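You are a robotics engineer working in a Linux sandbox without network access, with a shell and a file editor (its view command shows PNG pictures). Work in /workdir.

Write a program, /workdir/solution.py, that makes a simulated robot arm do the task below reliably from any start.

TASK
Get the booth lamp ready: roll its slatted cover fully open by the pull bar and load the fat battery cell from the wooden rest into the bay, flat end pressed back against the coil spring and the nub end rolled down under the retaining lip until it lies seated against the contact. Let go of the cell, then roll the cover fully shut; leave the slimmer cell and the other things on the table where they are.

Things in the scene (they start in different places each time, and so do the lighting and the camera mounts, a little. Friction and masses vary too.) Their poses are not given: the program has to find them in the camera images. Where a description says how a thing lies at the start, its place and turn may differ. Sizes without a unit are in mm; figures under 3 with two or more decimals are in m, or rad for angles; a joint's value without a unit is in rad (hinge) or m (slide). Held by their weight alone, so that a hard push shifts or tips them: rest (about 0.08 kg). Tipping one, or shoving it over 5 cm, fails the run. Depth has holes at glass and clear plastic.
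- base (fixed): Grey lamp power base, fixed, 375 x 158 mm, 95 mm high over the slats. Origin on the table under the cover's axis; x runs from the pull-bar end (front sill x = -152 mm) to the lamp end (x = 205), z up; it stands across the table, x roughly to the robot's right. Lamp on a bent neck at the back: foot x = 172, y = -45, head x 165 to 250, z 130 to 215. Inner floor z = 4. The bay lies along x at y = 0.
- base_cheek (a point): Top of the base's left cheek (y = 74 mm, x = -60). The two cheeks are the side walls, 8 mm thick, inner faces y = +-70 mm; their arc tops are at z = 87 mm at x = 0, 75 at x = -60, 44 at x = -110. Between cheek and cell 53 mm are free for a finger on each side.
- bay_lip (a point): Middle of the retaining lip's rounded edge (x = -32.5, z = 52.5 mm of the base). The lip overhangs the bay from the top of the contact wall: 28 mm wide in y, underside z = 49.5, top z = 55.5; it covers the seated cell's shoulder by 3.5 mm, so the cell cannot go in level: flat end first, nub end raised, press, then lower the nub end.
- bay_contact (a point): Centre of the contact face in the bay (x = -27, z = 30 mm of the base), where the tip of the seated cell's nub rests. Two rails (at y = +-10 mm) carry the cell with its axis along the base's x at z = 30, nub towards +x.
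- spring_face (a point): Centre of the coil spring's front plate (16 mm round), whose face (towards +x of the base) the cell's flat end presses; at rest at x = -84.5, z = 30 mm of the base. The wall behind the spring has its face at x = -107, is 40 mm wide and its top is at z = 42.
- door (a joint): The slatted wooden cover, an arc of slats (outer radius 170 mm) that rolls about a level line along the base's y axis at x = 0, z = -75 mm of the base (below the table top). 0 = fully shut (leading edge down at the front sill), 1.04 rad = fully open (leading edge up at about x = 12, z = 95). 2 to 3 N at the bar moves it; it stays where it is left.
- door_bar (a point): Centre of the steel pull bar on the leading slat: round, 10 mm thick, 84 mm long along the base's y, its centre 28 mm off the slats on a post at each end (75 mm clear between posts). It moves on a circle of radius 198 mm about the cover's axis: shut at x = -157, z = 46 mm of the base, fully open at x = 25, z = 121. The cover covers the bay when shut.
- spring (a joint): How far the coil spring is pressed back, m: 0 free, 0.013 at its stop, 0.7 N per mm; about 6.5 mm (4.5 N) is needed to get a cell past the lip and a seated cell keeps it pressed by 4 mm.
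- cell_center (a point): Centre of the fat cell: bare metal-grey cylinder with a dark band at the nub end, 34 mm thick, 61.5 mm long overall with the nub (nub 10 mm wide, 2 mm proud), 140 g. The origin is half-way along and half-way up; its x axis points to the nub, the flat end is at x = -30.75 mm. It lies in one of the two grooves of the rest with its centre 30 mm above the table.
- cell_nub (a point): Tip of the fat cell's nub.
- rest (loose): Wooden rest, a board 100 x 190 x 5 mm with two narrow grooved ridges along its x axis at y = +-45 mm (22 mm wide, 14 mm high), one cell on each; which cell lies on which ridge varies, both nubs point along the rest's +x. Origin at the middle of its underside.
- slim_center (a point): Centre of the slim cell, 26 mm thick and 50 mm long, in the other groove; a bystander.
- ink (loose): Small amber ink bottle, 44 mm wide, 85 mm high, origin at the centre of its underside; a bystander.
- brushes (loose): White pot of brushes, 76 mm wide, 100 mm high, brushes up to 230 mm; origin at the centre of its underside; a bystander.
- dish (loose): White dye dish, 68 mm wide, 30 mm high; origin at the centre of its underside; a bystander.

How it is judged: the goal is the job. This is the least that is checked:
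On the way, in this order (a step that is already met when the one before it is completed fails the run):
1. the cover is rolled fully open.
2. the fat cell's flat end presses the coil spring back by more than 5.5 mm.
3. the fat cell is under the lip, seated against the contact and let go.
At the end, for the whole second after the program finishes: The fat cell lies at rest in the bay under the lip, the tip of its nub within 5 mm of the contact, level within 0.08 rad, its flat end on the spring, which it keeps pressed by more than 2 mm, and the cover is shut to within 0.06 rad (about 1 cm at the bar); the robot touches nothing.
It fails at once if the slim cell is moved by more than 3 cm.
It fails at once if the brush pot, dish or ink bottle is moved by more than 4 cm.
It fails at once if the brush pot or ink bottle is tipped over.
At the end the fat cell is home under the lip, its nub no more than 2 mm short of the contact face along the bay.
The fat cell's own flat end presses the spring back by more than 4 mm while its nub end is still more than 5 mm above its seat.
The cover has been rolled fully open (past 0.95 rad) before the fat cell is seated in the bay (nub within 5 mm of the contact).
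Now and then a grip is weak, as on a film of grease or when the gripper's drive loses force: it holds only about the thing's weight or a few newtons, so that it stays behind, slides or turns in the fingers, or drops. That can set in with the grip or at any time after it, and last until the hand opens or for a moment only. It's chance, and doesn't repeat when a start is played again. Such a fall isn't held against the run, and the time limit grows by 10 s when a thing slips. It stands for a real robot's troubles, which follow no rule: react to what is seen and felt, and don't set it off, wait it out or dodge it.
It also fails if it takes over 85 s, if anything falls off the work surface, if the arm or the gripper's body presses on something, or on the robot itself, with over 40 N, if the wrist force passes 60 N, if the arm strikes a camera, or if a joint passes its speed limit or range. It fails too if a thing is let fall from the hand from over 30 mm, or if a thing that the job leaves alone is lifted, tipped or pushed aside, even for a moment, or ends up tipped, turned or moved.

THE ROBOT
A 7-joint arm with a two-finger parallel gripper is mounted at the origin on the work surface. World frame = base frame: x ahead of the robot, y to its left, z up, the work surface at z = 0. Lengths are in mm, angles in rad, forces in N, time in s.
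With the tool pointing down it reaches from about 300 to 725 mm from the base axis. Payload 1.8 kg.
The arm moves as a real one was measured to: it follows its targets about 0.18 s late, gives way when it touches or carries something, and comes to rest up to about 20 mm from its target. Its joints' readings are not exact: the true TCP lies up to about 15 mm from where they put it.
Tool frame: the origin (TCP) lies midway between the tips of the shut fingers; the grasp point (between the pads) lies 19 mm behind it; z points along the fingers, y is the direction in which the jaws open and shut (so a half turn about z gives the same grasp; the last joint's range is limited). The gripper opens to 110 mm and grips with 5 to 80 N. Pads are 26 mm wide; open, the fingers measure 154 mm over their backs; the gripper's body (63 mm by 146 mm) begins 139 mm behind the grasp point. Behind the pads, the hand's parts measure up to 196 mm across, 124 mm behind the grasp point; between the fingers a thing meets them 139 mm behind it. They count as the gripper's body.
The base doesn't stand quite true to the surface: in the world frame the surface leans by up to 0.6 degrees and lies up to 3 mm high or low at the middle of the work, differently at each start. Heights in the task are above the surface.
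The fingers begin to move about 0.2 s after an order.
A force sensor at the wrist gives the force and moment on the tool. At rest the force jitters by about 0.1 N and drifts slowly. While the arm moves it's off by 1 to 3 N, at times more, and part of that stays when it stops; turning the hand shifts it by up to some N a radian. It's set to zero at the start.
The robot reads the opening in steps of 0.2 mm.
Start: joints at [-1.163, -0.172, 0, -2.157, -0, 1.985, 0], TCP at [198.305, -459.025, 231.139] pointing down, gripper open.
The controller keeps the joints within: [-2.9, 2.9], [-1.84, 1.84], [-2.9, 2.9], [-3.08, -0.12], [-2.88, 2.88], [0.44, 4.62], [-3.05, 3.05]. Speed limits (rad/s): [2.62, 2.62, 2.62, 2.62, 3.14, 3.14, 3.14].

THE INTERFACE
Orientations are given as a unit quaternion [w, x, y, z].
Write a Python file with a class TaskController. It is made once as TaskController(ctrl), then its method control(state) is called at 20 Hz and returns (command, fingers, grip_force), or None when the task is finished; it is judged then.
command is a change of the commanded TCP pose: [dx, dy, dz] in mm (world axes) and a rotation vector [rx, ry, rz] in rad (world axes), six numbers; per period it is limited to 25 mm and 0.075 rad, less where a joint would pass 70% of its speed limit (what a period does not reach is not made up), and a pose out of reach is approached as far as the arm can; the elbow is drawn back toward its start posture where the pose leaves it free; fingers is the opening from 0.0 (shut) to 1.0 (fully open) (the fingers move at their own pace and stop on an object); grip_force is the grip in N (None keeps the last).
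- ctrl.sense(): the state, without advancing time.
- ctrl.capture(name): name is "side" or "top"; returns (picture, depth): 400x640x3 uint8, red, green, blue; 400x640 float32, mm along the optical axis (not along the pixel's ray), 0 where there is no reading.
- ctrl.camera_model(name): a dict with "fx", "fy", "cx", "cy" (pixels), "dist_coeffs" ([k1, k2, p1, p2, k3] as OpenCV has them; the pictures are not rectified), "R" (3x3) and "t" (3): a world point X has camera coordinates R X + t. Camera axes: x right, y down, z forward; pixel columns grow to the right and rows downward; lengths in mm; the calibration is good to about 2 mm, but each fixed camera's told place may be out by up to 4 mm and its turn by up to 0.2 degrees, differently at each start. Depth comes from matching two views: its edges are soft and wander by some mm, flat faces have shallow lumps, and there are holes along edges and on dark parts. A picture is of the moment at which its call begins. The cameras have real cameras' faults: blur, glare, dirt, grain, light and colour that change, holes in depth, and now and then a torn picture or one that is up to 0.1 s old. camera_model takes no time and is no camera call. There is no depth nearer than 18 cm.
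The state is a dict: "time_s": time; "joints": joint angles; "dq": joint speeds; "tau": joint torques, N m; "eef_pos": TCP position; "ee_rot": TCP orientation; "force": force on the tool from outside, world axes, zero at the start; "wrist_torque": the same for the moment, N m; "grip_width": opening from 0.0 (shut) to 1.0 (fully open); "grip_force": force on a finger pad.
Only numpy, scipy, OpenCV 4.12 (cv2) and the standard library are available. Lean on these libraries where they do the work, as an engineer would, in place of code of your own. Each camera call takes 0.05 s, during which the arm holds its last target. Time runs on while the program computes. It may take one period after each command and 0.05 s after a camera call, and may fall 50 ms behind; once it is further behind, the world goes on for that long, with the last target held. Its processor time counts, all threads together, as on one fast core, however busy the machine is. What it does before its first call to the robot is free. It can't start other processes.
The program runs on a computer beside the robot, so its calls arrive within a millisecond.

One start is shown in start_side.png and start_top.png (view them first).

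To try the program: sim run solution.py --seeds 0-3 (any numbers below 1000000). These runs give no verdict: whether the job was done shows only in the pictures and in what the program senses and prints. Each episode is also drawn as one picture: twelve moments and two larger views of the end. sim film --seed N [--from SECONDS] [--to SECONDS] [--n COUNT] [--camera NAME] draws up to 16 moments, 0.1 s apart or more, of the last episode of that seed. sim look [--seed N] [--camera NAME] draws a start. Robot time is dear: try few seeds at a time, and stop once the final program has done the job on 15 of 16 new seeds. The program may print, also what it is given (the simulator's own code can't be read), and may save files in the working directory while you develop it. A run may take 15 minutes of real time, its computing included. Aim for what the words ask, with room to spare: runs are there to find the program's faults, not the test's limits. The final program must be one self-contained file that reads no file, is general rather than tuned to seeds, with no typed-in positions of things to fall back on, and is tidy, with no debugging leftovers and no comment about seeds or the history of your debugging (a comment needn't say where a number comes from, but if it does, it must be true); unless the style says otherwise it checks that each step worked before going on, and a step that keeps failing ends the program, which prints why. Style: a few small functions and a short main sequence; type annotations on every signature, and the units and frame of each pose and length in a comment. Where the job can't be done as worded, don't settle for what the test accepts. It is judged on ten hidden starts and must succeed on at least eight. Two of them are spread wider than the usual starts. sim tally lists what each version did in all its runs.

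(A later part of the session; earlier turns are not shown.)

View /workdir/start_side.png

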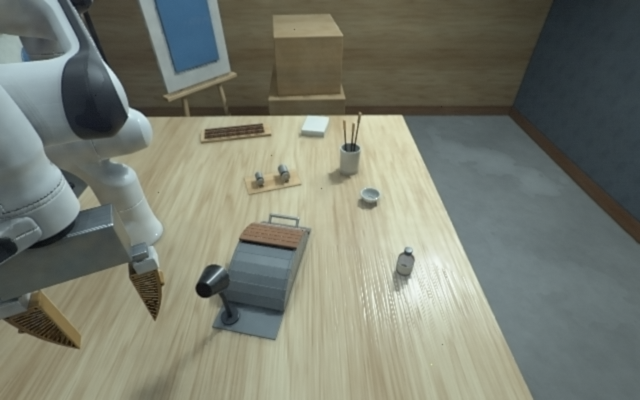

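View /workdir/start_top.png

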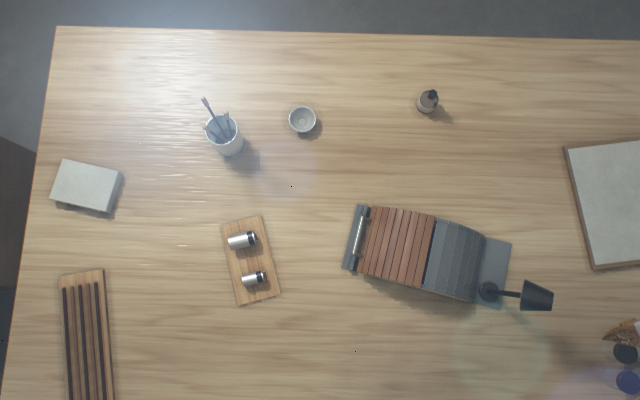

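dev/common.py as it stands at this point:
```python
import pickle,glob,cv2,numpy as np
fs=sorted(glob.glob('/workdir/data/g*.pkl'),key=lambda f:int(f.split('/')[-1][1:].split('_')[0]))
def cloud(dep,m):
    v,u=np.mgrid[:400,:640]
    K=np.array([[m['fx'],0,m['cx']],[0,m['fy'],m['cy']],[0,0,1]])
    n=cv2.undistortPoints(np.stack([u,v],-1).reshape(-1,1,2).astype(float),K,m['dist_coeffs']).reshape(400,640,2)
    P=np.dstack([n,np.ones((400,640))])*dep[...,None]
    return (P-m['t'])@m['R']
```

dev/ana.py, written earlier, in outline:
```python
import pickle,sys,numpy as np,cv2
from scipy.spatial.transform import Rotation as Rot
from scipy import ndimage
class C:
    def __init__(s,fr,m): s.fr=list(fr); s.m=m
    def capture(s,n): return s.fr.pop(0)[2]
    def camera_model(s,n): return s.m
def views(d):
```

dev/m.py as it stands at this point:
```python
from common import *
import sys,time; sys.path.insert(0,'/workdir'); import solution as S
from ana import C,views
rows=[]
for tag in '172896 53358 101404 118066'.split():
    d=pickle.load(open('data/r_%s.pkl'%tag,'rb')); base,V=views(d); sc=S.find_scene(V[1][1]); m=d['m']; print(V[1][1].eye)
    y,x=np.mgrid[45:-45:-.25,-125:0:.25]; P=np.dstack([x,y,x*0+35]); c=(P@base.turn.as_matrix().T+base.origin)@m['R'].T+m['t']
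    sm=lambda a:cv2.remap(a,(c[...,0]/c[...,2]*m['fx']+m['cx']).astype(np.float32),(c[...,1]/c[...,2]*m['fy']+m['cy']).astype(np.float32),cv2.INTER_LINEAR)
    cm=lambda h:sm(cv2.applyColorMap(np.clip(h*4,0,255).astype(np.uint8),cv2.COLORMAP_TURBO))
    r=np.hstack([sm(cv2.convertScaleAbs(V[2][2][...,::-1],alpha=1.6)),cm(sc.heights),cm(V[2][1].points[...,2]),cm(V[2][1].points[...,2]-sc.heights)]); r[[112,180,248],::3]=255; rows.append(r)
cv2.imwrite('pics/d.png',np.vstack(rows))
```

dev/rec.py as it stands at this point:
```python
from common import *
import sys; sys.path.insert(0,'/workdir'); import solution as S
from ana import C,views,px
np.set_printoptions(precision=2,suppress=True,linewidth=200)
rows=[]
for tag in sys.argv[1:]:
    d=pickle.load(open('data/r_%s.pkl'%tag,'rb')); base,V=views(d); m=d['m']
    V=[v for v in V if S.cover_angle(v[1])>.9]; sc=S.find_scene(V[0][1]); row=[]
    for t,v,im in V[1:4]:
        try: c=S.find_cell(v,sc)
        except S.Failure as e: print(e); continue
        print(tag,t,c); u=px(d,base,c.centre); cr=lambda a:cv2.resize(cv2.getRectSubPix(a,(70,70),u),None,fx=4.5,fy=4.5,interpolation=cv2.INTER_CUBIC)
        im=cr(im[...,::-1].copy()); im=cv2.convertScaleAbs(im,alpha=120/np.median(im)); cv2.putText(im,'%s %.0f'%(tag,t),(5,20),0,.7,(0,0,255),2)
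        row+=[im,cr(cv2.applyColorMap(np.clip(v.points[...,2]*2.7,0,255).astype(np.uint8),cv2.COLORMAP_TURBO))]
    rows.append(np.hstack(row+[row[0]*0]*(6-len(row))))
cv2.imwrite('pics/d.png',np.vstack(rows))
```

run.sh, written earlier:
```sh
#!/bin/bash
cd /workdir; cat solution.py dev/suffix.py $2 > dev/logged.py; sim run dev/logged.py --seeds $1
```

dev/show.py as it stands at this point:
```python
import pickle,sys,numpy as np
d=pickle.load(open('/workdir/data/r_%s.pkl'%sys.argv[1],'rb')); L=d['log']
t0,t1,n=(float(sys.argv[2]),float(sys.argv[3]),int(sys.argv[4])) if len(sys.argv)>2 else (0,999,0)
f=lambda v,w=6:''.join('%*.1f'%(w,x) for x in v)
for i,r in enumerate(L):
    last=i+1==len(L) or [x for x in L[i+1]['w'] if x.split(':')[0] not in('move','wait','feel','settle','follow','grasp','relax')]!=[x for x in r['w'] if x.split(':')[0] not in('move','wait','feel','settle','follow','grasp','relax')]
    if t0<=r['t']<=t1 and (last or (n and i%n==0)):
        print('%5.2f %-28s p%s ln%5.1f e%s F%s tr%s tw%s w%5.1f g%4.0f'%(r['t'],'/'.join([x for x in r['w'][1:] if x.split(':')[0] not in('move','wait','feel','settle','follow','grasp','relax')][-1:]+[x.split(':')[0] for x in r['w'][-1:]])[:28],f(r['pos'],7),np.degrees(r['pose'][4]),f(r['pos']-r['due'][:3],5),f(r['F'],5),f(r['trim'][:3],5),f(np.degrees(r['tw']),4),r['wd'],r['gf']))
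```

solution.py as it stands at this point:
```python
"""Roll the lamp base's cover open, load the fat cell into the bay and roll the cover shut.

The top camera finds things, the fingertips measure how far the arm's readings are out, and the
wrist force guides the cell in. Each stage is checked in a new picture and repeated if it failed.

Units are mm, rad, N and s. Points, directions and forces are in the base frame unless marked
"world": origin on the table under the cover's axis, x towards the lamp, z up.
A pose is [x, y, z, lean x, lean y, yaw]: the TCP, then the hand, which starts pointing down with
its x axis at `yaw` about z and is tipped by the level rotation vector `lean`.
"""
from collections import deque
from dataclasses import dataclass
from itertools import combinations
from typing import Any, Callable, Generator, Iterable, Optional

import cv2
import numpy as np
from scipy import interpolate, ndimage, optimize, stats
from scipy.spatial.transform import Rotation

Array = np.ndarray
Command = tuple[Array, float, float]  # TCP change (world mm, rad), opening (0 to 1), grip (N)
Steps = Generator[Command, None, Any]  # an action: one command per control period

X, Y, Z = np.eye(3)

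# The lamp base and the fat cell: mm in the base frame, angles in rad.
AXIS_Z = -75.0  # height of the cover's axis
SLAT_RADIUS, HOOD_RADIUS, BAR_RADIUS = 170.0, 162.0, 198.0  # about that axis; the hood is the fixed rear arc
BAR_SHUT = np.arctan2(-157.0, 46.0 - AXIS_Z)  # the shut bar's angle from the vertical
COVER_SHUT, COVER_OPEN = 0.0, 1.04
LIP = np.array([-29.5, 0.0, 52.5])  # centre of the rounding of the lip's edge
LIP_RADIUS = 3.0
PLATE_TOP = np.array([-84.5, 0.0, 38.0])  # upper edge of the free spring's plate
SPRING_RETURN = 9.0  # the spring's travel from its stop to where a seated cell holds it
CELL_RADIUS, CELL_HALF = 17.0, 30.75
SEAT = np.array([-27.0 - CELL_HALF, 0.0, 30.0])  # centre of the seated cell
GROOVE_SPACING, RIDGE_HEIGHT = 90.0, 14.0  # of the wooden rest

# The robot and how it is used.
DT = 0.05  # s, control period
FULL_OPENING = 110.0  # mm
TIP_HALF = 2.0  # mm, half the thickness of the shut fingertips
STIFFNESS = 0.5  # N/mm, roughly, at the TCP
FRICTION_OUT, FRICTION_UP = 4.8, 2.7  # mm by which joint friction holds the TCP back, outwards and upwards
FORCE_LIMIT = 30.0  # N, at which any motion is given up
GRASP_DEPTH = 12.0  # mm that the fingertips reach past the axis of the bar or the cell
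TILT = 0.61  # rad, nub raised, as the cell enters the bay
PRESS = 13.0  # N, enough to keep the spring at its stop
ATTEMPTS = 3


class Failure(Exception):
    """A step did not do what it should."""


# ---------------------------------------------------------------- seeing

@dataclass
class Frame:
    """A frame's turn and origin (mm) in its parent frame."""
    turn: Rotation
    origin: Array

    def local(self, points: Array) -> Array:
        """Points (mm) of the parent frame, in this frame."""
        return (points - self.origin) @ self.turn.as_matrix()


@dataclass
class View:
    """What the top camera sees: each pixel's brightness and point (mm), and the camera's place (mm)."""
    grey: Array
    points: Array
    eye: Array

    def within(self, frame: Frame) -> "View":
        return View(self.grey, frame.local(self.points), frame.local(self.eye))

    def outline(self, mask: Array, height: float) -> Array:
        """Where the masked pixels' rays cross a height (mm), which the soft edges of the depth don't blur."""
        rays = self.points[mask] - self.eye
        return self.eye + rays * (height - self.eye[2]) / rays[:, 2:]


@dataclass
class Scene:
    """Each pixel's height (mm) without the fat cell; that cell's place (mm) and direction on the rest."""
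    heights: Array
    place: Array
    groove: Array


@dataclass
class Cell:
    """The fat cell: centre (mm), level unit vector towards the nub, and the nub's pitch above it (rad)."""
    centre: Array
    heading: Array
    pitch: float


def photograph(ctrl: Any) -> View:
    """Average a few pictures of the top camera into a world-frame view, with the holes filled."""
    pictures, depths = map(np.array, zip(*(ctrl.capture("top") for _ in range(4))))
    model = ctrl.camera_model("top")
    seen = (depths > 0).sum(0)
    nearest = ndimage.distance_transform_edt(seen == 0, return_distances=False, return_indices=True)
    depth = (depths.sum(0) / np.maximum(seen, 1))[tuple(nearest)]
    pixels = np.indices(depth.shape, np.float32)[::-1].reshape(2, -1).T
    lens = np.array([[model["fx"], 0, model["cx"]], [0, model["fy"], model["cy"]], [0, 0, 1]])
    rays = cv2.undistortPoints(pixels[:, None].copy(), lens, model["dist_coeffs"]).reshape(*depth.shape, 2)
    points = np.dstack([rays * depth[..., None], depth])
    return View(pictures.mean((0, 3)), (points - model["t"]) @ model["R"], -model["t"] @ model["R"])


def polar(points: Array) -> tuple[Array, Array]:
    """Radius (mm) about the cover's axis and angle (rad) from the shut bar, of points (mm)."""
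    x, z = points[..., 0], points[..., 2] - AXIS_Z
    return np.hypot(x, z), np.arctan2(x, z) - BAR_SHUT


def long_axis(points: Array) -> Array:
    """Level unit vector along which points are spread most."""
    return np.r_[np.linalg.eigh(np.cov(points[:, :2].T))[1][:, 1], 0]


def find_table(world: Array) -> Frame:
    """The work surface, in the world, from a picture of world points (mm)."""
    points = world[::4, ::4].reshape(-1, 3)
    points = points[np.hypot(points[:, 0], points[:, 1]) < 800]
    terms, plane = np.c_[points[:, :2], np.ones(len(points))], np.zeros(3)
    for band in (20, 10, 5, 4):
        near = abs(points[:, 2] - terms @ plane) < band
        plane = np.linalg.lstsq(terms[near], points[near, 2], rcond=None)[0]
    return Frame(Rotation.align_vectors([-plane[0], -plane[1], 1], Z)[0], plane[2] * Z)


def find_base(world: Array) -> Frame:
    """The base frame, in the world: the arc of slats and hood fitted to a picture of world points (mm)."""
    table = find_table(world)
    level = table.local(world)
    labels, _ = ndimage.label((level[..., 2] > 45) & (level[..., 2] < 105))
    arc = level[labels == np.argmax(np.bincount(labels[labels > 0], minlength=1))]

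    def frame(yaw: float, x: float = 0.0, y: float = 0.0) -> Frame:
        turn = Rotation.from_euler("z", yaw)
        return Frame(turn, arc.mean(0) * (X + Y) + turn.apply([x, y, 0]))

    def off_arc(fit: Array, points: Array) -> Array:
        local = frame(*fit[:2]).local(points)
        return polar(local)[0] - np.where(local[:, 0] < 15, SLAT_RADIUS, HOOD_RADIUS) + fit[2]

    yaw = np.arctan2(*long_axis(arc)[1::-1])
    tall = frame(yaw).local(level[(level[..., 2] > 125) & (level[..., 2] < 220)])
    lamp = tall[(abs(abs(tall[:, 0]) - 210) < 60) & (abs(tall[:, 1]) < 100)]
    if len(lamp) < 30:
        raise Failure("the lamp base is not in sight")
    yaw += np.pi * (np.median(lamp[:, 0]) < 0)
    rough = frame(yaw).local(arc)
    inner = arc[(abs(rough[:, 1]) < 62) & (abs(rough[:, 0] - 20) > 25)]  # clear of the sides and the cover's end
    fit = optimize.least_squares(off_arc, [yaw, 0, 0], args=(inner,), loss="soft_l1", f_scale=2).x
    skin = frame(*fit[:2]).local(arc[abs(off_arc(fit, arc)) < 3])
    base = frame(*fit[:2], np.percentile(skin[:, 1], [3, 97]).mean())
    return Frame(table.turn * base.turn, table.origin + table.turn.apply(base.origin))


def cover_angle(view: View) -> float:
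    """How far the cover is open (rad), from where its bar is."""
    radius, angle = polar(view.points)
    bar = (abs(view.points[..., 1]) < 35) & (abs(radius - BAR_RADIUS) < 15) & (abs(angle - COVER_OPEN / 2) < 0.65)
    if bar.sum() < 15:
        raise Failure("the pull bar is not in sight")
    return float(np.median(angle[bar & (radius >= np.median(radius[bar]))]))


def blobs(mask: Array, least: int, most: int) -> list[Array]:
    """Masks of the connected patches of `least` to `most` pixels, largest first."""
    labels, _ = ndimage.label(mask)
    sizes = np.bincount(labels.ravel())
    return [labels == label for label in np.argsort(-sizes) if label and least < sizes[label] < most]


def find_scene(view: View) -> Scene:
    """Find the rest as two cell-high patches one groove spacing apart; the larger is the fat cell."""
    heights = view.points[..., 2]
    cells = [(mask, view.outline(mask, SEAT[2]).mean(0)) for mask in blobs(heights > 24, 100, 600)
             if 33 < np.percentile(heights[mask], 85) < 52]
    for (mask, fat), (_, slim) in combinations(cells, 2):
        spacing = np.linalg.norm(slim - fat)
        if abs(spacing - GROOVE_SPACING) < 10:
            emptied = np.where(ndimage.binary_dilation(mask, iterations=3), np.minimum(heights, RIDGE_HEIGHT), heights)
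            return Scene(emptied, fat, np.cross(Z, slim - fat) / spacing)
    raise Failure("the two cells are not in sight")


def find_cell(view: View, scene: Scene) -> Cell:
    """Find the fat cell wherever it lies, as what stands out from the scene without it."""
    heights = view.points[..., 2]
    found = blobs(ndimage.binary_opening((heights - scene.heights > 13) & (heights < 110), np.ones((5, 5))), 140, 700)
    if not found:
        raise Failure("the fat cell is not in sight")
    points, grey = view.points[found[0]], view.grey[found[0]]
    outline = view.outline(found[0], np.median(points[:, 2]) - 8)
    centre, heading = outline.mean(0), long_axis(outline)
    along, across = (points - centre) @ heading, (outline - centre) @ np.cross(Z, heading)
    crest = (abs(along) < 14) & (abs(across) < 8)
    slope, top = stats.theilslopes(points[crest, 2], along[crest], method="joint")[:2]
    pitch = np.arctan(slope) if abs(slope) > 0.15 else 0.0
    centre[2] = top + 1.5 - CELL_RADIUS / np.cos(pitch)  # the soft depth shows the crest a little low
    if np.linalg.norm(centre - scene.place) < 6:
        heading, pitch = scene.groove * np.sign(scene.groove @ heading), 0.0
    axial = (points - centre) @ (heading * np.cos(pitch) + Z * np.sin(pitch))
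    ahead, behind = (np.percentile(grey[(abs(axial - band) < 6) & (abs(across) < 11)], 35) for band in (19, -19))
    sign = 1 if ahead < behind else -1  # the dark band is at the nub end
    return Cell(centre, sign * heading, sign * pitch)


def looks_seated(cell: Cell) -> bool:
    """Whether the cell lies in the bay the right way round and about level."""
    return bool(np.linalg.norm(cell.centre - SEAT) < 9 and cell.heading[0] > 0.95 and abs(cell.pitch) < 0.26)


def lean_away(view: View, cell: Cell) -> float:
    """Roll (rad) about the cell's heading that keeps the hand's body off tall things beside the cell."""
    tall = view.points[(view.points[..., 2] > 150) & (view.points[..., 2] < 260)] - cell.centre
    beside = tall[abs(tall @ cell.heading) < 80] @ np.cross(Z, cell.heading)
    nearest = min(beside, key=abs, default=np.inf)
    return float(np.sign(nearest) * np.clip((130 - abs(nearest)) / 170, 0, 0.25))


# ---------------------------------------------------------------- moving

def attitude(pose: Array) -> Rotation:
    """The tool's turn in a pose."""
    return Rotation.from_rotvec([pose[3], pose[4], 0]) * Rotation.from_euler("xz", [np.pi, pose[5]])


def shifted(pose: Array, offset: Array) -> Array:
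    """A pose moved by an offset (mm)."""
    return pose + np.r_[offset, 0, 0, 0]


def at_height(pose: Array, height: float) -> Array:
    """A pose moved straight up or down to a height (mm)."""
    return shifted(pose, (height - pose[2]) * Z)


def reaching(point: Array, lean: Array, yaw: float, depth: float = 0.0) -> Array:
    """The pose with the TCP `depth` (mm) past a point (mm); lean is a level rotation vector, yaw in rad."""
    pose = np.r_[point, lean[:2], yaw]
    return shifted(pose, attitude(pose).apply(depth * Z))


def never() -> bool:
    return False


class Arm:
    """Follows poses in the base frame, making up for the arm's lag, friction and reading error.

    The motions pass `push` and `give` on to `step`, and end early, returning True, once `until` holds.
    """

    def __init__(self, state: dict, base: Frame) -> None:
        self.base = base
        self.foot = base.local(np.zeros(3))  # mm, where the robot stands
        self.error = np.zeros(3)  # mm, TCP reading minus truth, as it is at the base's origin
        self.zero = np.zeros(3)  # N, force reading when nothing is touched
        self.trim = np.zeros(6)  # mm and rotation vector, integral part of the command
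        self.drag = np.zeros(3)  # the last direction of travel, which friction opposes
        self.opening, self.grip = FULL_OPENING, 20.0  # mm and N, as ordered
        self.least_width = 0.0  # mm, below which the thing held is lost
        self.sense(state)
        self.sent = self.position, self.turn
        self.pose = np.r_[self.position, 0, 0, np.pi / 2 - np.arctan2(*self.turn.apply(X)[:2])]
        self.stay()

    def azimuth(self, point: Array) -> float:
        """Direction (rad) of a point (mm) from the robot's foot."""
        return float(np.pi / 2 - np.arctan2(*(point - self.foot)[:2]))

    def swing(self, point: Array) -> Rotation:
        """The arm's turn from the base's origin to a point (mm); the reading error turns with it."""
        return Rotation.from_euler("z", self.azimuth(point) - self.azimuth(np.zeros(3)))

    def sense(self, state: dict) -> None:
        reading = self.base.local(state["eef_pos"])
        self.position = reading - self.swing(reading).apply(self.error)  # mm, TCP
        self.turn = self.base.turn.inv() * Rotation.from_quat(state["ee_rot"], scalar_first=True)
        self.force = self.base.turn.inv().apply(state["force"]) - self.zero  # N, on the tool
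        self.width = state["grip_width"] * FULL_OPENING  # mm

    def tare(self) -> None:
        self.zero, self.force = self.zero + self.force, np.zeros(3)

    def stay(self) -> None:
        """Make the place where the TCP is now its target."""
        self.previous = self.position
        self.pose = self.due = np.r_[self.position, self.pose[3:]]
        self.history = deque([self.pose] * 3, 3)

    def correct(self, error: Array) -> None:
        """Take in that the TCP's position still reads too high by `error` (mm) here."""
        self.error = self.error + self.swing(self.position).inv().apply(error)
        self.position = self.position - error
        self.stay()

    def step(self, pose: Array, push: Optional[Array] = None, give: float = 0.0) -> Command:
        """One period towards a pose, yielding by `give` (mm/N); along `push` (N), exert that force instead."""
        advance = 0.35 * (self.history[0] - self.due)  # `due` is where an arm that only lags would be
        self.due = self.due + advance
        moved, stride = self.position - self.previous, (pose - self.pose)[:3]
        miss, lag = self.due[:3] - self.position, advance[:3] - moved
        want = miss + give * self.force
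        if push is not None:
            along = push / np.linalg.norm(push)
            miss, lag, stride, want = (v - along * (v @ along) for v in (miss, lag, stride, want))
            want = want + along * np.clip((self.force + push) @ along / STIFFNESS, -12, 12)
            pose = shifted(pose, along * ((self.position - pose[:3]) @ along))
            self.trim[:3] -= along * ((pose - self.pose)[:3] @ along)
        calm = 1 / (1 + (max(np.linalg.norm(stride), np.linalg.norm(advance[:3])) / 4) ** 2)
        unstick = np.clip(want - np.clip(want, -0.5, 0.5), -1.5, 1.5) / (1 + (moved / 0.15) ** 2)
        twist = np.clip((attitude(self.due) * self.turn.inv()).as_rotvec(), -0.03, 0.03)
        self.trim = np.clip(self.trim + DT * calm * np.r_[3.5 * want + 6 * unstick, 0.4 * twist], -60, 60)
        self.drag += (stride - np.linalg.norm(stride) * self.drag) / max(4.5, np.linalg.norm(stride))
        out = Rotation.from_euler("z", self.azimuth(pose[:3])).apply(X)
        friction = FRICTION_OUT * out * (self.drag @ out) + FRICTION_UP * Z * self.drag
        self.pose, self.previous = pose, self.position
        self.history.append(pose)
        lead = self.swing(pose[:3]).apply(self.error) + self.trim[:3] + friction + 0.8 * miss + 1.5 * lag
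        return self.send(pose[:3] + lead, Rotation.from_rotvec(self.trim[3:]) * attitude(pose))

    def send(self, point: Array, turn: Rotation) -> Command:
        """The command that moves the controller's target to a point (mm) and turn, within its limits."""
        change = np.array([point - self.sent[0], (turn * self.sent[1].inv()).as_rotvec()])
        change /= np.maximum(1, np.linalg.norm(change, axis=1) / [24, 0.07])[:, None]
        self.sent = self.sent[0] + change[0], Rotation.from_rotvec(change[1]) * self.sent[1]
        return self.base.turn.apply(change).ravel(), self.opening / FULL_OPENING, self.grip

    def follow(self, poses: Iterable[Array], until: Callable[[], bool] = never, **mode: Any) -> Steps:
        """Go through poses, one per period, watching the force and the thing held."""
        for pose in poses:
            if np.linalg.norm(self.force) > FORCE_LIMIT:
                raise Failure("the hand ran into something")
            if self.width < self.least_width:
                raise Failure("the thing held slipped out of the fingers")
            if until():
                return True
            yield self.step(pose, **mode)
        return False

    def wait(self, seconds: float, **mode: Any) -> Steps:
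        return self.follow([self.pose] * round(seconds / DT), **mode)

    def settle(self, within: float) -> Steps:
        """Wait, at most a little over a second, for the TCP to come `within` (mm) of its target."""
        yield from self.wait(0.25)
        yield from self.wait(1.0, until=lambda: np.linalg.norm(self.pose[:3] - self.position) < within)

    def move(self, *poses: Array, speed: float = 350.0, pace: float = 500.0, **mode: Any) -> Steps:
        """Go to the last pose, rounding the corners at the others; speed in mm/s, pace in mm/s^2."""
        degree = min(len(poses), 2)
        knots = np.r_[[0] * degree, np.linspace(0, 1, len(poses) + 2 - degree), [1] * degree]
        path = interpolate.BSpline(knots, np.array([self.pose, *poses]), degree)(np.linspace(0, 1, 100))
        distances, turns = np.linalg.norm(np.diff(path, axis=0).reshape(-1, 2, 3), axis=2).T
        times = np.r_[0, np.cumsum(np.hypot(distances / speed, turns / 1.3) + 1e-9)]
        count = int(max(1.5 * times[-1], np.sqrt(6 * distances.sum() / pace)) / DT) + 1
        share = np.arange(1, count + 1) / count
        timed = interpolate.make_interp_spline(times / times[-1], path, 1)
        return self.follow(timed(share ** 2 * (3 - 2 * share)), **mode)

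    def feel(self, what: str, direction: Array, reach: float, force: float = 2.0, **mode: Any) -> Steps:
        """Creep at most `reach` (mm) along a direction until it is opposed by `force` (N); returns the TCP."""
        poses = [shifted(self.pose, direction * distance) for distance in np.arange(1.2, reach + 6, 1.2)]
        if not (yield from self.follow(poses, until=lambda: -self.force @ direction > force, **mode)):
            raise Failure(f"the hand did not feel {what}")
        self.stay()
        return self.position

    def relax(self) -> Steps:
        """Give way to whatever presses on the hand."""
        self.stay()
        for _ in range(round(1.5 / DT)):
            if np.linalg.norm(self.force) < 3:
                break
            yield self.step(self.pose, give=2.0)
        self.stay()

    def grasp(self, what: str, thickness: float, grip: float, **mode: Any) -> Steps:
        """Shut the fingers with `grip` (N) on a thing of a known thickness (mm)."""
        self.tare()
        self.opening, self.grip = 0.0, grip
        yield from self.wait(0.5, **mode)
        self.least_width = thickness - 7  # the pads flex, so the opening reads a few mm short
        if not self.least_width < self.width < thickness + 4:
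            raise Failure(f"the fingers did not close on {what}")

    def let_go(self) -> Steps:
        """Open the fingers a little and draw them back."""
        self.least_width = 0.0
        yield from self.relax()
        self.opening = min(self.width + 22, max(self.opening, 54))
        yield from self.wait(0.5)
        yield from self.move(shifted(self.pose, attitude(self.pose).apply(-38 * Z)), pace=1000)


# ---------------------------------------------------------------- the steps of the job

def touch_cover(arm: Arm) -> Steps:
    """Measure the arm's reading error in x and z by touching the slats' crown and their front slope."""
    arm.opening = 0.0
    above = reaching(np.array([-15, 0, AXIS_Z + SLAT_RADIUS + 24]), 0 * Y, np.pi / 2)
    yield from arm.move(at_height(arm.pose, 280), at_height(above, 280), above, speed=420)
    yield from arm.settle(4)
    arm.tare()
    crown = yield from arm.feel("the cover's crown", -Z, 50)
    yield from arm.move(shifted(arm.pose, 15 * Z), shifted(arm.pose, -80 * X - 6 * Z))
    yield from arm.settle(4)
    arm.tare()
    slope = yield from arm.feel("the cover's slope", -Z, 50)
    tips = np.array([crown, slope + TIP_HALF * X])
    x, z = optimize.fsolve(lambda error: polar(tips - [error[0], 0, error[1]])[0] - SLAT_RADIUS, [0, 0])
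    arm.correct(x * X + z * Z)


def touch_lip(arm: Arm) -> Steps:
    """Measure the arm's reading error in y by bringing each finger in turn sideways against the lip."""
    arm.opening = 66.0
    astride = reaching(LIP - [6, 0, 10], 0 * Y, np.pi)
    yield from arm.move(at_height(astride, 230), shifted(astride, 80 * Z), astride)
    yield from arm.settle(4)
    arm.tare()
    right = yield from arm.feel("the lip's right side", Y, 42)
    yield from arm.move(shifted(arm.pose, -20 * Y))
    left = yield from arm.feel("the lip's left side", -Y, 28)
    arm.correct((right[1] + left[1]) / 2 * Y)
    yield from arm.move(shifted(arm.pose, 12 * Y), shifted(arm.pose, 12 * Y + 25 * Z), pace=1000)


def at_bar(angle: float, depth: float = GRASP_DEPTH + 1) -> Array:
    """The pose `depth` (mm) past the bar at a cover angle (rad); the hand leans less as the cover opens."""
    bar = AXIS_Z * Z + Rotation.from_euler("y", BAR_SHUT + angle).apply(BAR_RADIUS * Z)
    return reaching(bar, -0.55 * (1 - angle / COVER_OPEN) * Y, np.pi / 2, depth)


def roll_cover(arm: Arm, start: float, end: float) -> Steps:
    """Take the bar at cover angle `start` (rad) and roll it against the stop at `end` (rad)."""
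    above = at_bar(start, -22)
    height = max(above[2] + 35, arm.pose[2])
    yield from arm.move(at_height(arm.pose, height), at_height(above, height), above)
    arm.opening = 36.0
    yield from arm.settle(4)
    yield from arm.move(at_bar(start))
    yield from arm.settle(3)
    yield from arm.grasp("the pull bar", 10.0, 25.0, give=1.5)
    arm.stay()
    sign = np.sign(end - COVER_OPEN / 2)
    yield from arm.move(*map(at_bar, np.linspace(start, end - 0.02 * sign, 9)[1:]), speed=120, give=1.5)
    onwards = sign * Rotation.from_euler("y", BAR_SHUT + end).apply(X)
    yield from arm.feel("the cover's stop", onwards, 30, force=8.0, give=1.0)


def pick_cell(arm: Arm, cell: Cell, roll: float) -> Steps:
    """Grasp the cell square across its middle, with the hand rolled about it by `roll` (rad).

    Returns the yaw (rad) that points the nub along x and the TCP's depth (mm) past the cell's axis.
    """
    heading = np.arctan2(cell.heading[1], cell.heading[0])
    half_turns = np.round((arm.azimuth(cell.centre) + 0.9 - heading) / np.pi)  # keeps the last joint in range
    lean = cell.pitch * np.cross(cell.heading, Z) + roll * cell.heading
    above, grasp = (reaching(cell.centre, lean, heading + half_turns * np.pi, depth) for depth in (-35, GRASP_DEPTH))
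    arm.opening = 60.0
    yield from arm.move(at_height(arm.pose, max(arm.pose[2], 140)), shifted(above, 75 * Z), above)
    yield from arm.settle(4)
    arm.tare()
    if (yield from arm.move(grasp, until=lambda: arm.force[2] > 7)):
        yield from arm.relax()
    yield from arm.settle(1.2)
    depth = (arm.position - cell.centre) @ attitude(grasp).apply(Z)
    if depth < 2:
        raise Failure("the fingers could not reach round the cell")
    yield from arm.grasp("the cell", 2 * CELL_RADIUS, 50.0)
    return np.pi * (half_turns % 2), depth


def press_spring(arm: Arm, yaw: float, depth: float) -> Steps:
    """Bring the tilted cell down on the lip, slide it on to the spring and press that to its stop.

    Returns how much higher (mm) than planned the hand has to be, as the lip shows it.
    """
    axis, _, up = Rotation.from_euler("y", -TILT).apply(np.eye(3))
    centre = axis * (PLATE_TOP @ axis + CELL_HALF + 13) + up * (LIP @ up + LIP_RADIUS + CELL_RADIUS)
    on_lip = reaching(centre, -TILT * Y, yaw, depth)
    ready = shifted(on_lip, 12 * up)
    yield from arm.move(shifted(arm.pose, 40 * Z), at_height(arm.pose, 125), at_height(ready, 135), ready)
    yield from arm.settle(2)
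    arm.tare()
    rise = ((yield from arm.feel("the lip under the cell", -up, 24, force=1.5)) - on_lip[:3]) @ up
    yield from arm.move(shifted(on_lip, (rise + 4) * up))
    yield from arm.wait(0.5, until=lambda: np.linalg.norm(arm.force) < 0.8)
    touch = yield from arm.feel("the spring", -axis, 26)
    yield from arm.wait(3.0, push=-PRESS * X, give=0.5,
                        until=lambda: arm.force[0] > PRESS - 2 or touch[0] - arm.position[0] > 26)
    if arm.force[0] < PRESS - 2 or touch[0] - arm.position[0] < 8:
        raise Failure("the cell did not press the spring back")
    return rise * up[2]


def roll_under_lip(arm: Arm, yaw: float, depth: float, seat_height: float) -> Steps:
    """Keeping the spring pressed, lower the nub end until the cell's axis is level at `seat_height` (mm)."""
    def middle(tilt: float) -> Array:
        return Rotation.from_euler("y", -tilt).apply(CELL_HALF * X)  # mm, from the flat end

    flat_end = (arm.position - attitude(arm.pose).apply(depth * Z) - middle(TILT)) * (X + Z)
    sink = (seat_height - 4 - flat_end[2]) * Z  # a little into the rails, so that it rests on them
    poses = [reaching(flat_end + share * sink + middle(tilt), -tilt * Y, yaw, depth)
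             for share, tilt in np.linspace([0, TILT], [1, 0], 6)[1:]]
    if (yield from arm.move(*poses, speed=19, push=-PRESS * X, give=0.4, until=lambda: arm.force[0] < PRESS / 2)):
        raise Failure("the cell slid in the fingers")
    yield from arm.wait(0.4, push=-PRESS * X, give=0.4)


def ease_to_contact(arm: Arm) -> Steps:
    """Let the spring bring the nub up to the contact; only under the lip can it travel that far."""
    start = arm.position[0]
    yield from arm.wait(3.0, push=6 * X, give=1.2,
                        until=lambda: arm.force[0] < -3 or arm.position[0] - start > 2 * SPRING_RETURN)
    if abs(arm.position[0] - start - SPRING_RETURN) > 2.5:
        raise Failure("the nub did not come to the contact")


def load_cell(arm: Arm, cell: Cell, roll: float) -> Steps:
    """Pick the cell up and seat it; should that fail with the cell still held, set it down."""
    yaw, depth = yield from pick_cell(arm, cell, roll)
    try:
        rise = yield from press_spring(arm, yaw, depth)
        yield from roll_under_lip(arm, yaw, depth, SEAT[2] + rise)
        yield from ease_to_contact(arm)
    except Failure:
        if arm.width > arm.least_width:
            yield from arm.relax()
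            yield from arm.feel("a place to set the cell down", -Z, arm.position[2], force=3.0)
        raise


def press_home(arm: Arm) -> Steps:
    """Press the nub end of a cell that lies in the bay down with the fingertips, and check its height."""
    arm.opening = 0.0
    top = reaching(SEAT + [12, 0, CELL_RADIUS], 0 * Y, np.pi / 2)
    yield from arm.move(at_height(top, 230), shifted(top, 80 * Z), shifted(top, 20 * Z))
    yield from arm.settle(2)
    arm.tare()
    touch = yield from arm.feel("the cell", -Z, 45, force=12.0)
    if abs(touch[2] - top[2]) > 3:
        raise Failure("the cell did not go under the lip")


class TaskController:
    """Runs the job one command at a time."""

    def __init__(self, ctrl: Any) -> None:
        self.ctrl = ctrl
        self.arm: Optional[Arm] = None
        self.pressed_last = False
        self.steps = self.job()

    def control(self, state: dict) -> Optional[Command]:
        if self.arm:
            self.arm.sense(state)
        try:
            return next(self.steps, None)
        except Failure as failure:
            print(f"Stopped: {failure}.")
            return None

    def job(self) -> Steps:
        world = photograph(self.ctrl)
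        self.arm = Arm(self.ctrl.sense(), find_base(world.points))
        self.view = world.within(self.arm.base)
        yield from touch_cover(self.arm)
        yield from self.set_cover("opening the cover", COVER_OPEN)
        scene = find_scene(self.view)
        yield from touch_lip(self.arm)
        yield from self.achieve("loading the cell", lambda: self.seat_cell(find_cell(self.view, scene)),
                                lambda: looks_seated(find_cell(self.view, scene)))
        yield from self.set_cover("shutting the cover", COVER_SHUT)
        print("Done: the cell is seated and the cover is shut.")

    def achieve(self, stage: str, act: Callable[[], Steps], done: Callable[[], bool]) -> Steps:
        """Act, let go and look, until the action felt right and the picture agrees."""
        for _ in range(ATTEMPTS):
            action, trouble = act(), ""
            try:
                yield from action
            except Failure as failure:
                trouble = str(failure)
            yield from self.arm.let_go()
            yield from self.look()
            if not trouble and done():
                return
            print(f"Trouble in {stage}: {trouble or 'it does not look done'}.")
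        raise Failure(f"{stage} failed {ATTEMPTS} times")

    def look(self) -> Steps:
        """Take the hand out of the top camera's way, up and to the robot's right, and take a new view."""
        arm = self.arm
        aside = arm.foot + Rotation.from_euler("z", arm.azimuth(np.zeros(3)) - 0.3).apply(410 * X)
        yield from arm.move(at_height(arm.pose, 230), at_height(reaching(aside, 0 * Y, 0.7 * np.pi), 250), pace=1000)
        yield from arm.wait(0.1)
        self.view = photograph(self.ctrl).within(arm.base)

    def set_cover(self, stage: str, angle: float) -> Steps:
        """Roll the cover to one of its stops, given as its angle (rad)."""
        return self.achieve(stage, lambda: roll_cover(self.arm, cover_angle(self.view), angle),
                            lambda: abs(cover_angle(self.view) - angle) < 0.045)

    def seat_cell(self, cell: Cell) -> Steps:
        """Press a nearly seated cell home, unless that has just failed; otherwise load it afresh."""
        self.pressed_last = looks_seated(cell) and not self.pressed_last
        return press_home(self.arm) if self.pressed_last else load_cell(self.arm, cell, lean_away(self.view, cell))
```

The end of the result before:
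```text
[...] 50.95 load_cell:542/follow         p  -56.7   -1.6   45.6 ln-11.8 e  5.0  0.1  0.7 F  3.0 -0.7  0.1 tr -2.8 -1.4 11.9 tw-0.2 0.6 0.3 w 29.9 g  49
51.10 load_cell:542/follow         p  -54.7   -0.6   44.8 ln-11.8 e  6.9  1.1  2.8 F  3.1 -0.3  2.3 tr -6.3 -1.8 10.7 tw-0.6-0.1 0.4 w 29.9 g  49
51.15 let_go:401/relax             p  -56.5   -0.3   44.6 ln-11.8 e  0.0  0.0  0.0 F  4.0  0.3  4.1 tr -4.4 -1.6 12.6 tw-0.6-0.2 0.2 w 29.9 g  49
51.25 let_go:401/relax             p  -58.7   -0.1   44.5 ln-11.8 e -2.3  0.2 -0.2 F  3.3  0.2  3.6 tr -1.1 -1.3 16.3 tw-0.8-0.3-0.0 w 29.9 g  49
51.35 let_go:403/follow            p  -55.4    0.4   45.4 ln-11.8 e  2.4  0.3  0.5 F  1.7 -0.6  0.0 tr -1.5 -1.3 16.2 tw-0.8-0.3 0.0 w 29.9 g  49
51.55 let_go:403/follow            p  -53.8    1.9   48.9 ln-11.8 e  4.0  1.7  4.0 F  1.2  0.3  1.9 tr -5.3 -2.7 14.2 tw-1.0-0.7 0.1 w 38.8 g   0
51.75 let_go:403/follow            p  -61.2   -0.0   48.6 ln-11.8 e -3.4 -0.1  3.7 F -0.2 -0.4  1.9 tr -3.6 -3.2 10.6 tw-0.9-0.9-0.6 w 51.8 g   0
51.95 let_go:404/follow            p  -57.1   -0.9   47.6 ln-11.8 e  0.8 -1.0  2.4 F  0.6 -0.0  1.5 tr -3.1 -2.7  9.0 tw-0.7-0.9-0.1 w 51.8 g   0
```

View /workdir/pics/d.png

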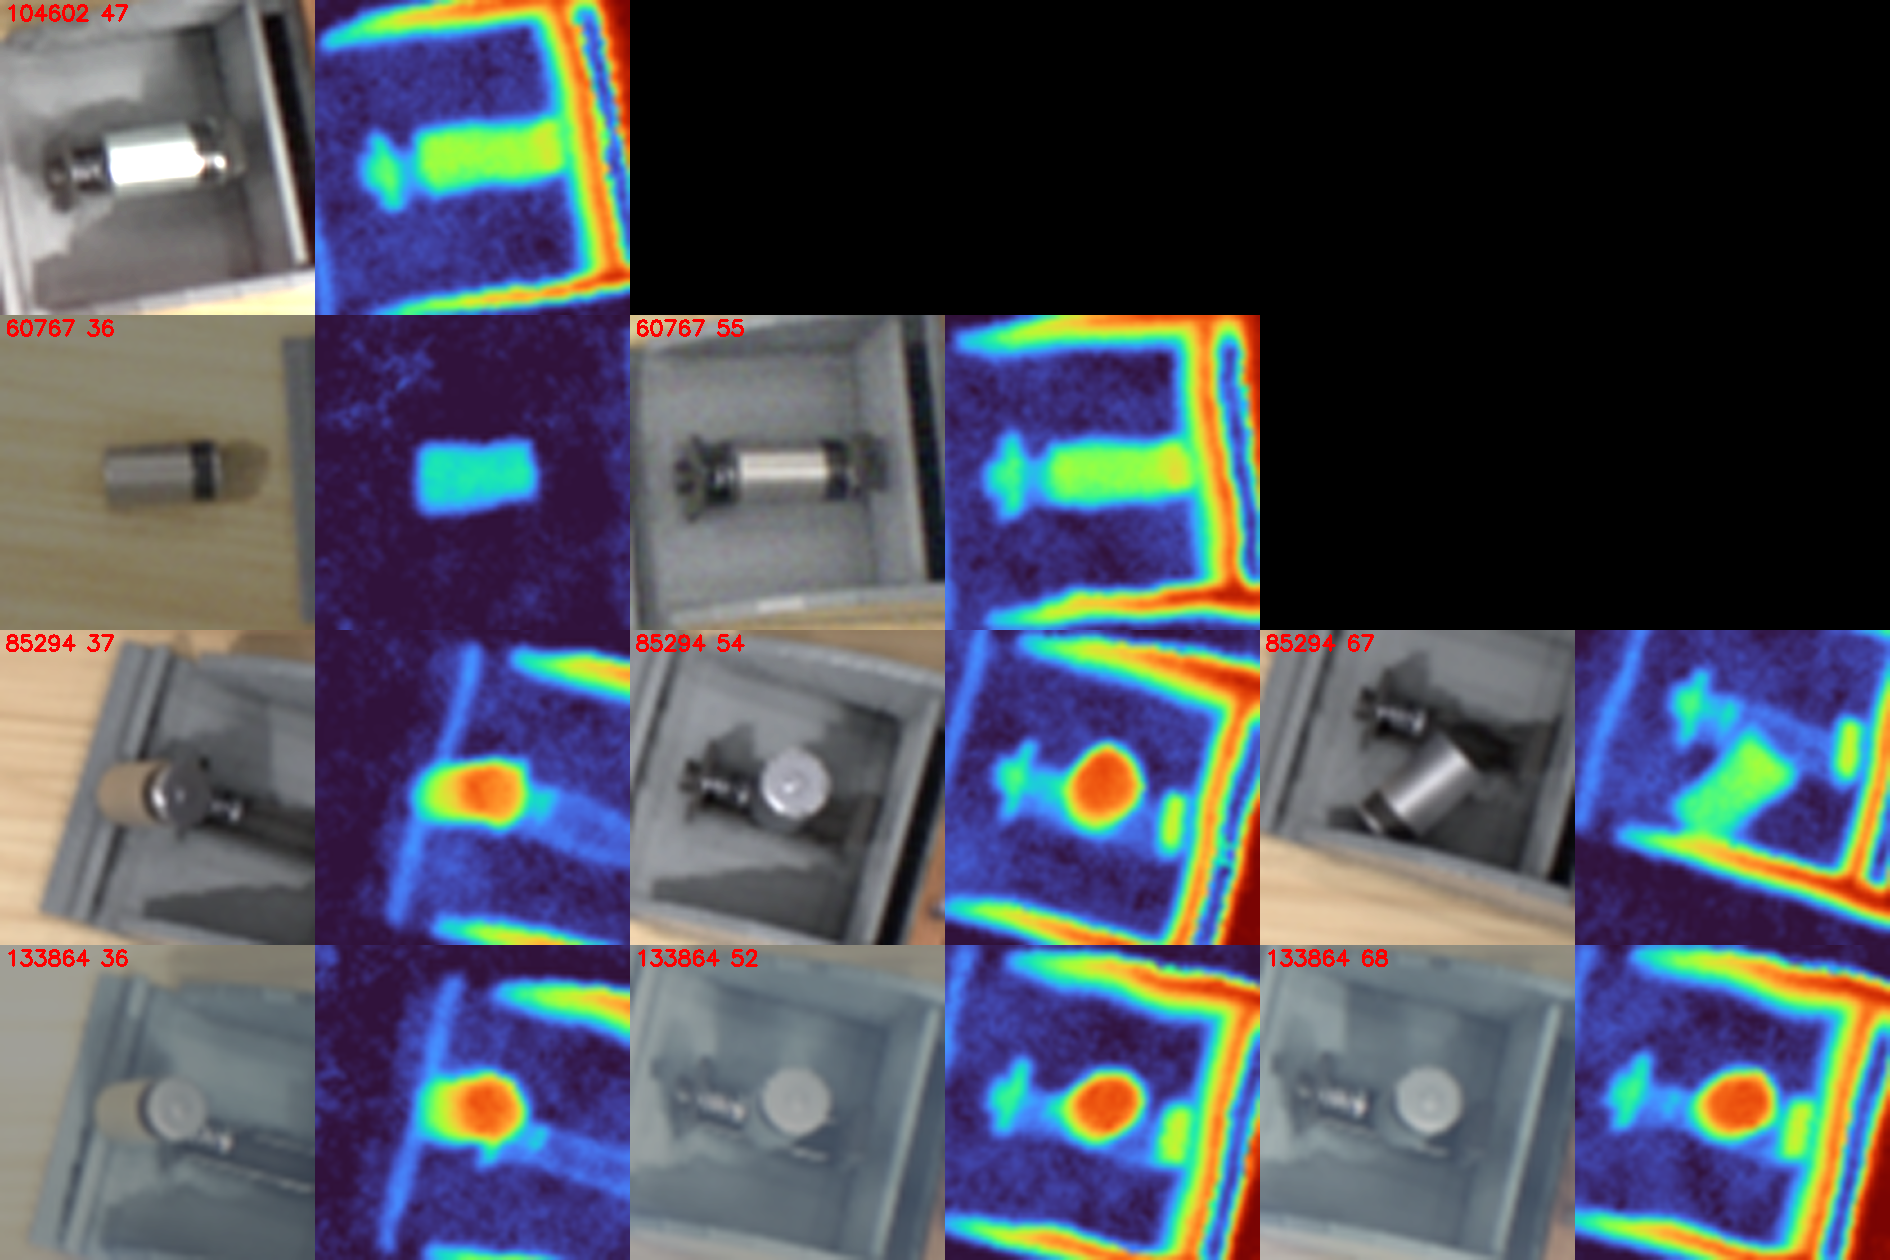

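```bash
cd /workdir; python3 - <<'E'
s=open('solution.py').read()
def rep(a,b):
    global s
    assert s.count(a)==1,a
    s=s.replace(a,b)
rep('''    """The fat cell: centre (mm), level unit vector towards the nub, and the nub's pitch above it (rad)."""
    centre: Array
    heading: Array
    pitch: float
''','''    """The fat cell: centre (mm), level unit vector towards the nub, and the nub's pitch above it (rad).

    Of a cell that is askew (leaning steeply or standing) these are rough, and the heading points uphill.
    """
    centre: Array
    heading: Array
    pitch: float
    askew: bool = False
''')
rep('''    slope, top = stats''','''    slope, middle = stats''')
rep('''    centre[2] = top + 1.5 - CELL_RADIUS / np.cos(pitch)  # the soft depth shows the crest a little low
''','''    top = np.percentile(points[:, 2], 90)
    if top > 57 or abs(pitch) > 0.3:
        uphill = np.copysign(1, slope) * heading if along.std() > 1.3 * across.std() else X
        return Cell(np.r_[centre[:2], top - 24], uphill, 0.35, askew=True)
    centre[2] = middle + 1.5 - CELL_RADIUS / np.cos(pitch)  # the soft depth shows the crest a little low
''')
rep('''cell.heading[0] > 0.95 and abs(cell.pitch) < 0.26)''','''cell.heading[0] > 0.95 and not cell.askew)''')
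rep('''# ---------------------------------------------------------------- moving
''','''def free_spot(view: View, foot: Array) -> Array:
    """The nearest wide, bare place (mm) on the table in front of the base, in easy reach from `foot` (mm)."""
    bare = abs(ndimage.uniform_filter(view.points[..., 2], 7)) < 4
    room = ndimage.distance_transform_edt(bare)  # pixels
    reach = np.linalg.norm(view.points - foot, axis=2)
    usable = (abs(reach - 490) < 130) & (view.points[..., 0] < -150)
    spots = view.points[usable & (room >= min(28, room[usable].max()))]
    return min(spots, key=np.linalg.norm) * (X + Y)


# ---------------------------------------------------------------- moving
''')
rep('''        self.trim = np.zeros(6)  # mm and rotation vector, integral part of the command
''','''        self.trim = np.zeros(6)  # mm and rotation vector, integral part of the command
        self.free_trim = self.trim.copy()  # the same when nothing is touched
''')
rep('''        self.width = state["grip_width"] * FULL_OPENING  # mm
''','''        self.width, self.squeeze = state["grip_width"] * FULL_OPENING, state["grip_force"]  # mm, N
''')
rep('''        self.zero, self.force = self.zero + self.force, np.zeros(3)
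''','''        """Take the present state as that of touching nothing."""
        self.zero, self.force, self.free_trim = self.zero + self.force, np.zeros(3), self.trim.copy()
''')
rep('''    def grasp(self, what''','''    def recoil(self, offset: Array) -> Steps:
        """Stop pushing at once and draw back softly by `offset` (mm) from where the hand was a moment ago."""
        self.trim, pose = self.free_trim.copy(), shifted(self.due, offset)
        self.pose = self.due = pose
        self.history.extend([pose] * 3)
        for _ in range(round(0.8 / DT)):
            yield self.step(pose, give=1.5)
        self.stay()

    def grasp(self, what''')
rep('''        self.tare()
        self.opening, self.grip = 0.0, grip
''','''        self.opening, self.grip = 0.0, grip
''')
rep('''        if not self.least_width < self.width < thickness + 4:
            raise Failure(f"the fingers did not close on {what}")''','''        if not self.least_width < self.width < thickness + 4 or self.squeeze < grip / 2:
            raise Failure(f"the fingers got no firm hold of {what}")''')
rep('''    yield from arm.grasp("the pull bar"''','''    arm.tare()
    yield from arm.grasp("the pull bar"''')
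rep('''    yield from arm.grasp("the cell", 2 * CELL_RADIUS, 50.0)
    return''','''    yield from arm.grasp("the cell", 2 * CELL_RADIUS, CELL_GRIP)
    return''')
rep('''ATTEMPTS = 3''','''BAR_GRIP, CELL_GRIP = 25.0, 50.0  # N
ATTEMPTS = 3''')
rep('''10.0, 25.0, give''','''BAR_THICKNESS, BAR_GRIP, give''')
rep('''COVER_SHUT, COVER_OPEN = 0.0, 1.04
''','''BAR_THICKNESS = 10.0
COVER_SHUT, COVER_OPEN = 0.0, 1.04
''')
rep('''    yield from arm.wait(3.0, push=-PRESS * X, give=0.5,
                        until=lambda: arm.force[0] > PRESS - 2 or touch[0] - arm.position[0] > 26)
    if arm.force[0] < PRESS - 2 or touch[0] - arm.position[0] < 8:
''','''
    def sliding() -> bool:  # the force should grow by about 0.4 N for each mm that the hand travels
        return arm.force[0] < 0.4 * (touch[0] - arm.position[0]) - 1.3

    yield from arm.wait(3.0, push=-PRESS * X, give=0.5, until=lambda: arm.force[0] > PRESS - 2 or sliding())
    if arm.force[0] < PRESS - 2 or touch[0] - arm.position[0] < 8:
''')
rep('''    if (yield from arm.move(*poses, speed=19, push=-PRESS * X, give=0.4, until=lambda: arm.force[0] < PRESS / 2)):
        raise Failure("the cell slid in the fingers")
    yield from arm.wait(0.4, push=-PRESS * X, give=0.4)
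''','''    pressing = dict(push=-PRESS * X, give=0.4, until=lambda: arm.force[0] < 0.6 * PRESS)
    if (yield from arm.move(*poses, speed=19, **pressing)) or (yield from arm.wait(0.4, **pressing)):
        raise Failure("the cell slid in the fingers")
''')
a=s.index('def load_cell'); b=s.index('def press_home')
s=s[:a]+'''def lay_flat(arm: Arm, uphill: Array, spot: Array) -> Steps:
    """Set the held cell down at a spot (mm), lowering the end that points `uphill` (unit vector)."""
    above = reaching(spot + 55 * Z, 0.5 * np.cross(Z, uphill), arm.pose[5])
    yield from arm.move(shifted(arm.pose, 40 * Z), at_height(arm.pose, 135), at_height(above, 135), above)
    yield from arm.settle(6)
    arm.tare()
    yield from arm.feel("the table", -Z, 60, force=3.0)


def grip_again(arm: Arm) -> Steps:
    """Rest the held cell on what is below it, loosen the fingers and shut them anew."""
    arm.tare()
    yield from arm.feel("a support for the cell", -Z, arm.position[2], force=3.0)
    arm.opening = arm.width + 8
    yield from arm.wait(0.4)
    yield from arm.grasp("the cell", 2 * CELL_RADIUS, CELL_GRIP)


def load_cell(arm: Arm, cell: Cell, roll: float, spot: Array) -> Steps:
    """Pick the cell up and seat it. If it turns in the fingers before it is in, lay it at `spot` (mm)."""
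    yaw, depth = yield from pick_cell(arm, cell, roll)
    try:
        rise = yield from press_spring(arm, yaw, depth)
        yield from roll_under_lip(arm, yaw, depth, SEAT[2] + rise)
    except Failure:
        yield from arm.recoil(12 * X)
        if arm.width > arm.least_width and arm.pose[4] < -0.2:
            yield from grip_again(arm)
            yield from lay_flat(arm, X, spot)
        raise
    yield from ease_to_contact(arm)


'''+s[b:]
rep('''lambda: self.seat_cell(find_cell(self.view, scene)),
                                lambda''','''lambda: self.seat_cell(scene),
                                lambda''')
rep('''            action, trouble = act(), ""
            try:
                yield from action
''','''            trouble = ""
            try:
                yield from act()
''')
a=s.index('    def seat_cell')
s=s[:a]+'''    def seat_cell(self, scene: Scene) -> Steps:
        """Get the cell into its seat from wherever the last view shows it."""
        arm, cell = self.arm, find_cell(self.view, scene)
        spot = free_spot(self.view, arm.foot)
        if cell.askew:
            yield from pick_cell(arm, cell, lean_away(self.view, cell))
            yield from lay_flat(arm, cell.heading, spot)
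            yield from arm.let_go()
            yield from self.look()
            cell = find_cell(self.view, scene)
        self.pressed_last = looks_seated(cell) and not self.pressed_last  # if pressing fails, load it afresh
        if self.pressed_last:
            yield from press_home(arm)
        else:
            yield from load_cell(arm, cell, lean_away(self.view, cell), spot)
'''
open('solution.py','w').write(s)
E
sed -i "s/'grasp','relax'/'grasp','relax','recoil'/g" dev/show.py
cat > dev/m.py <<'E'
from common import *
import sys,time; sys.path.insert(0,'/workdir'); import solution as S
from ana import C,views
np.set_printoptions(precision=0,suppress=True,linewidth=200)
for f in fs:
    d=pickle.load(open(f,'rb')); m=d['top_m']; fr=(d['top']*2)[:4]
    v=S.photograph(C([(0,0,x) for x in fr],m)); b=S.find_base(v.points); v=v.within(b); sc=S.find_scene(v); c=S.find_cell(v,sc); t=time.process_time()
    print(c.askew,S.free_spot(v,b.local(np.zeros(3))),c.centre,'%.2f'%(time.process_time()-t),end=' | ')
E
python3 dev/m.py; python3 dev/rec.py 85294 133864; dev/run.sh 10 dev/f_roll.py; dev/run.sh 11 dev/f_press.py
```

```text
False [-151. -139.    0.] [-456. -127.   31.] 0.15 | False [-151.  153.   -0.] [-357.  -33.   30.] 0.10 | False [-151. -139.   -0.] [-424.  -99.   29.] 0.14 | False [-152.  147.   -0.] [-324. -116.   28.] 0.14 | False [-152. -144.    0.] [-426.    3.   27.] 0.18 | False [-151. -150.    0.] [-351. -227.   29.] 0.17 | False [-152. -141.    0.] [-432.  -17.   31.] 0.17 | False [-153. -145.    0.] [-337. -180.   30.] 0.19 | False [-151.  151.   -0.] [-320.   75.   29.] 0.13 | False [-152. -143.    0.] [-478.   50.   30.] 0.18 | False [-151. -147.   -0.] [-374. -214.   31.] 0.14 | False [-171. -141.   -0.] [-393. -224.   30.] 0.11 | False [-171. -140.   -0.] [-436.  -24.   30.] 0.17 | False [-151. -144.   -0.] [-307. -151.   29.] 0.18 | False [-150. -147.    0.] [-298. -201.   31.] 0.22 | False [-151. -147.   -0.] [-370. -212.   29.] 0.18 | False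 [-151. -138.    0.] [-368. -124.   29.] 0.22 | False [-152. -142.   -0.] [-426. -179.   30.] 0.22 | False [-151. -141.    0.] [-323. -194.   30.] 0.16 | False [-152. -148.   -0.] [-348. -163.   29.] 0.14 | False [-175. -138.    0.] [-397.   -8.   30.] 0.11 | False [-152. -150.   -0.] [-389. -128.   30.] 0.11 | False [-151. -142.    0.] [-484.  -52.   30.] 0.21 | False [-150. -147.    0.] [-377. -205.   31.] 0.14 | False [-152. -146.    0.] [-406.    2.   29.] 0.13 | False [-151. -143.   -0.] [-462.  -53.   29.] 0.18 | False [-154. -144.    0.] [-463.  -24.   31.] 0.20 | False [-151. -144.   -0.] [-449. -134.   31.] 0.10 | False [-152. -145.    0.] [-362. -151.   30.] 0.11 | False [-150. -148.    0.] [-267. -244.   30.] 0.09 | False [-228.  -12.   -0.] [-425.   39.   29.] 0.14 | False [-152. -142.   -0.] [-437. -126.   31.] 0.14 | False [-150. -145.    0.] [-432.  -23.   30.] 0.13 | False [-150. -141.    0.] [-371. -144.   30.] 0.12 | False [-226.  -15.    0.] [-380.   48.   28.] 0.10 | False [-151. -151.    0.] [-381.   63.   29.] 0.13 | False [-152. -146.    0.] [-407.  -92.   29.] 0.17 | False [-152. -148.    0.] [-370.   -3.   29.] 0.15 | False [-227.   12.   -0.] [-413.  -36.   30.] 0.20 | False [-151. -142.   -0.] [-409.  -49.   30.] 0.14 | False [-152. -146.    0.] [-383. -120.   30.] 0.19 | False [-152. -149.   -0.] [-369.  -43.   29.] 0.13 | False [-151. -148.   -0.] [-461.  -15.   30.] 0.14 | False [-151. -142.   -0.] [-435.   73.   29.] 0.21 | 85294 37.4 Cell(centre=array([-127.2 ,   -5.13,   47.83]), heading=array([ 0.94,  0.35, -0.  ]), pitch=0.35, askew=True)
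85294 54.25 Cell(centre=array([-65.84,   4.67,  52.14]), heading=array([1., 0., 0.]), pitch=0.35, askew=True)
85294 66.7 Cell(centre=array([-74.57, -33.54,  25.38]), heading=array([-0.57, -0.82, -0.  ]), pitch=np.float64(-0.2624808641924748), askew=False)
133864 35.85 Cell(centre=array([-125.92,    2.78,   49.89]), heading=array([ 0.9 ,  0.43, -0.  ]), pitch=0.35, askew=True)
133864 52.35 Cell(centre=array([-65.25,   3.37,  53.02]), heading=array([0.66, 0.75, 0.  ]), pitch=0.35, askew=True)
133864 67.8 Cell(centre=array([-59.16,   3.62,  52.84]), heading=array([ 0.81,  0.59, -0.  ]), pitch=0.35, askew=True)
seed 10: ran (73.63 s, 0.43 s of it while the program computed)
  peaks (forces smoothed over 0.04 s; joint_speed as a share of its limit): {'wrist_N': 20.05, 'joint_speed': 0.39}
  printed:
    fault at 33.425 [-76.6   0.8  54. ]
    Trouble in loading the cell: the cell slid in the fingers.
    Done: the cell is seated and the cover is shut.
    tag 85294 error [ 9.9 10.   5.3]
seed 10 drawn, picture: /workdir/pics/film_61_10.png
1 run
seed 11: ran (71.78 s, 0.33 s of it while the program computed)
  peaks (forces smoothed over 0.04 s; joint_speed as a share of its limit): {'wrist_N': 19.79, 'joint_speed': 0.43}
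  printed:
    fault at 31.1333 [-63.1  -1.   46.5]
    Trouble in loading the cell: the cell did not press the spring back.
    Done: the cell is seated and the cover is shut.
    tag 133864 error [ 7.7 10.4  7.6]
seed 11 drawn, picture: /workdir/pics/film_62_11.png
1 run
```

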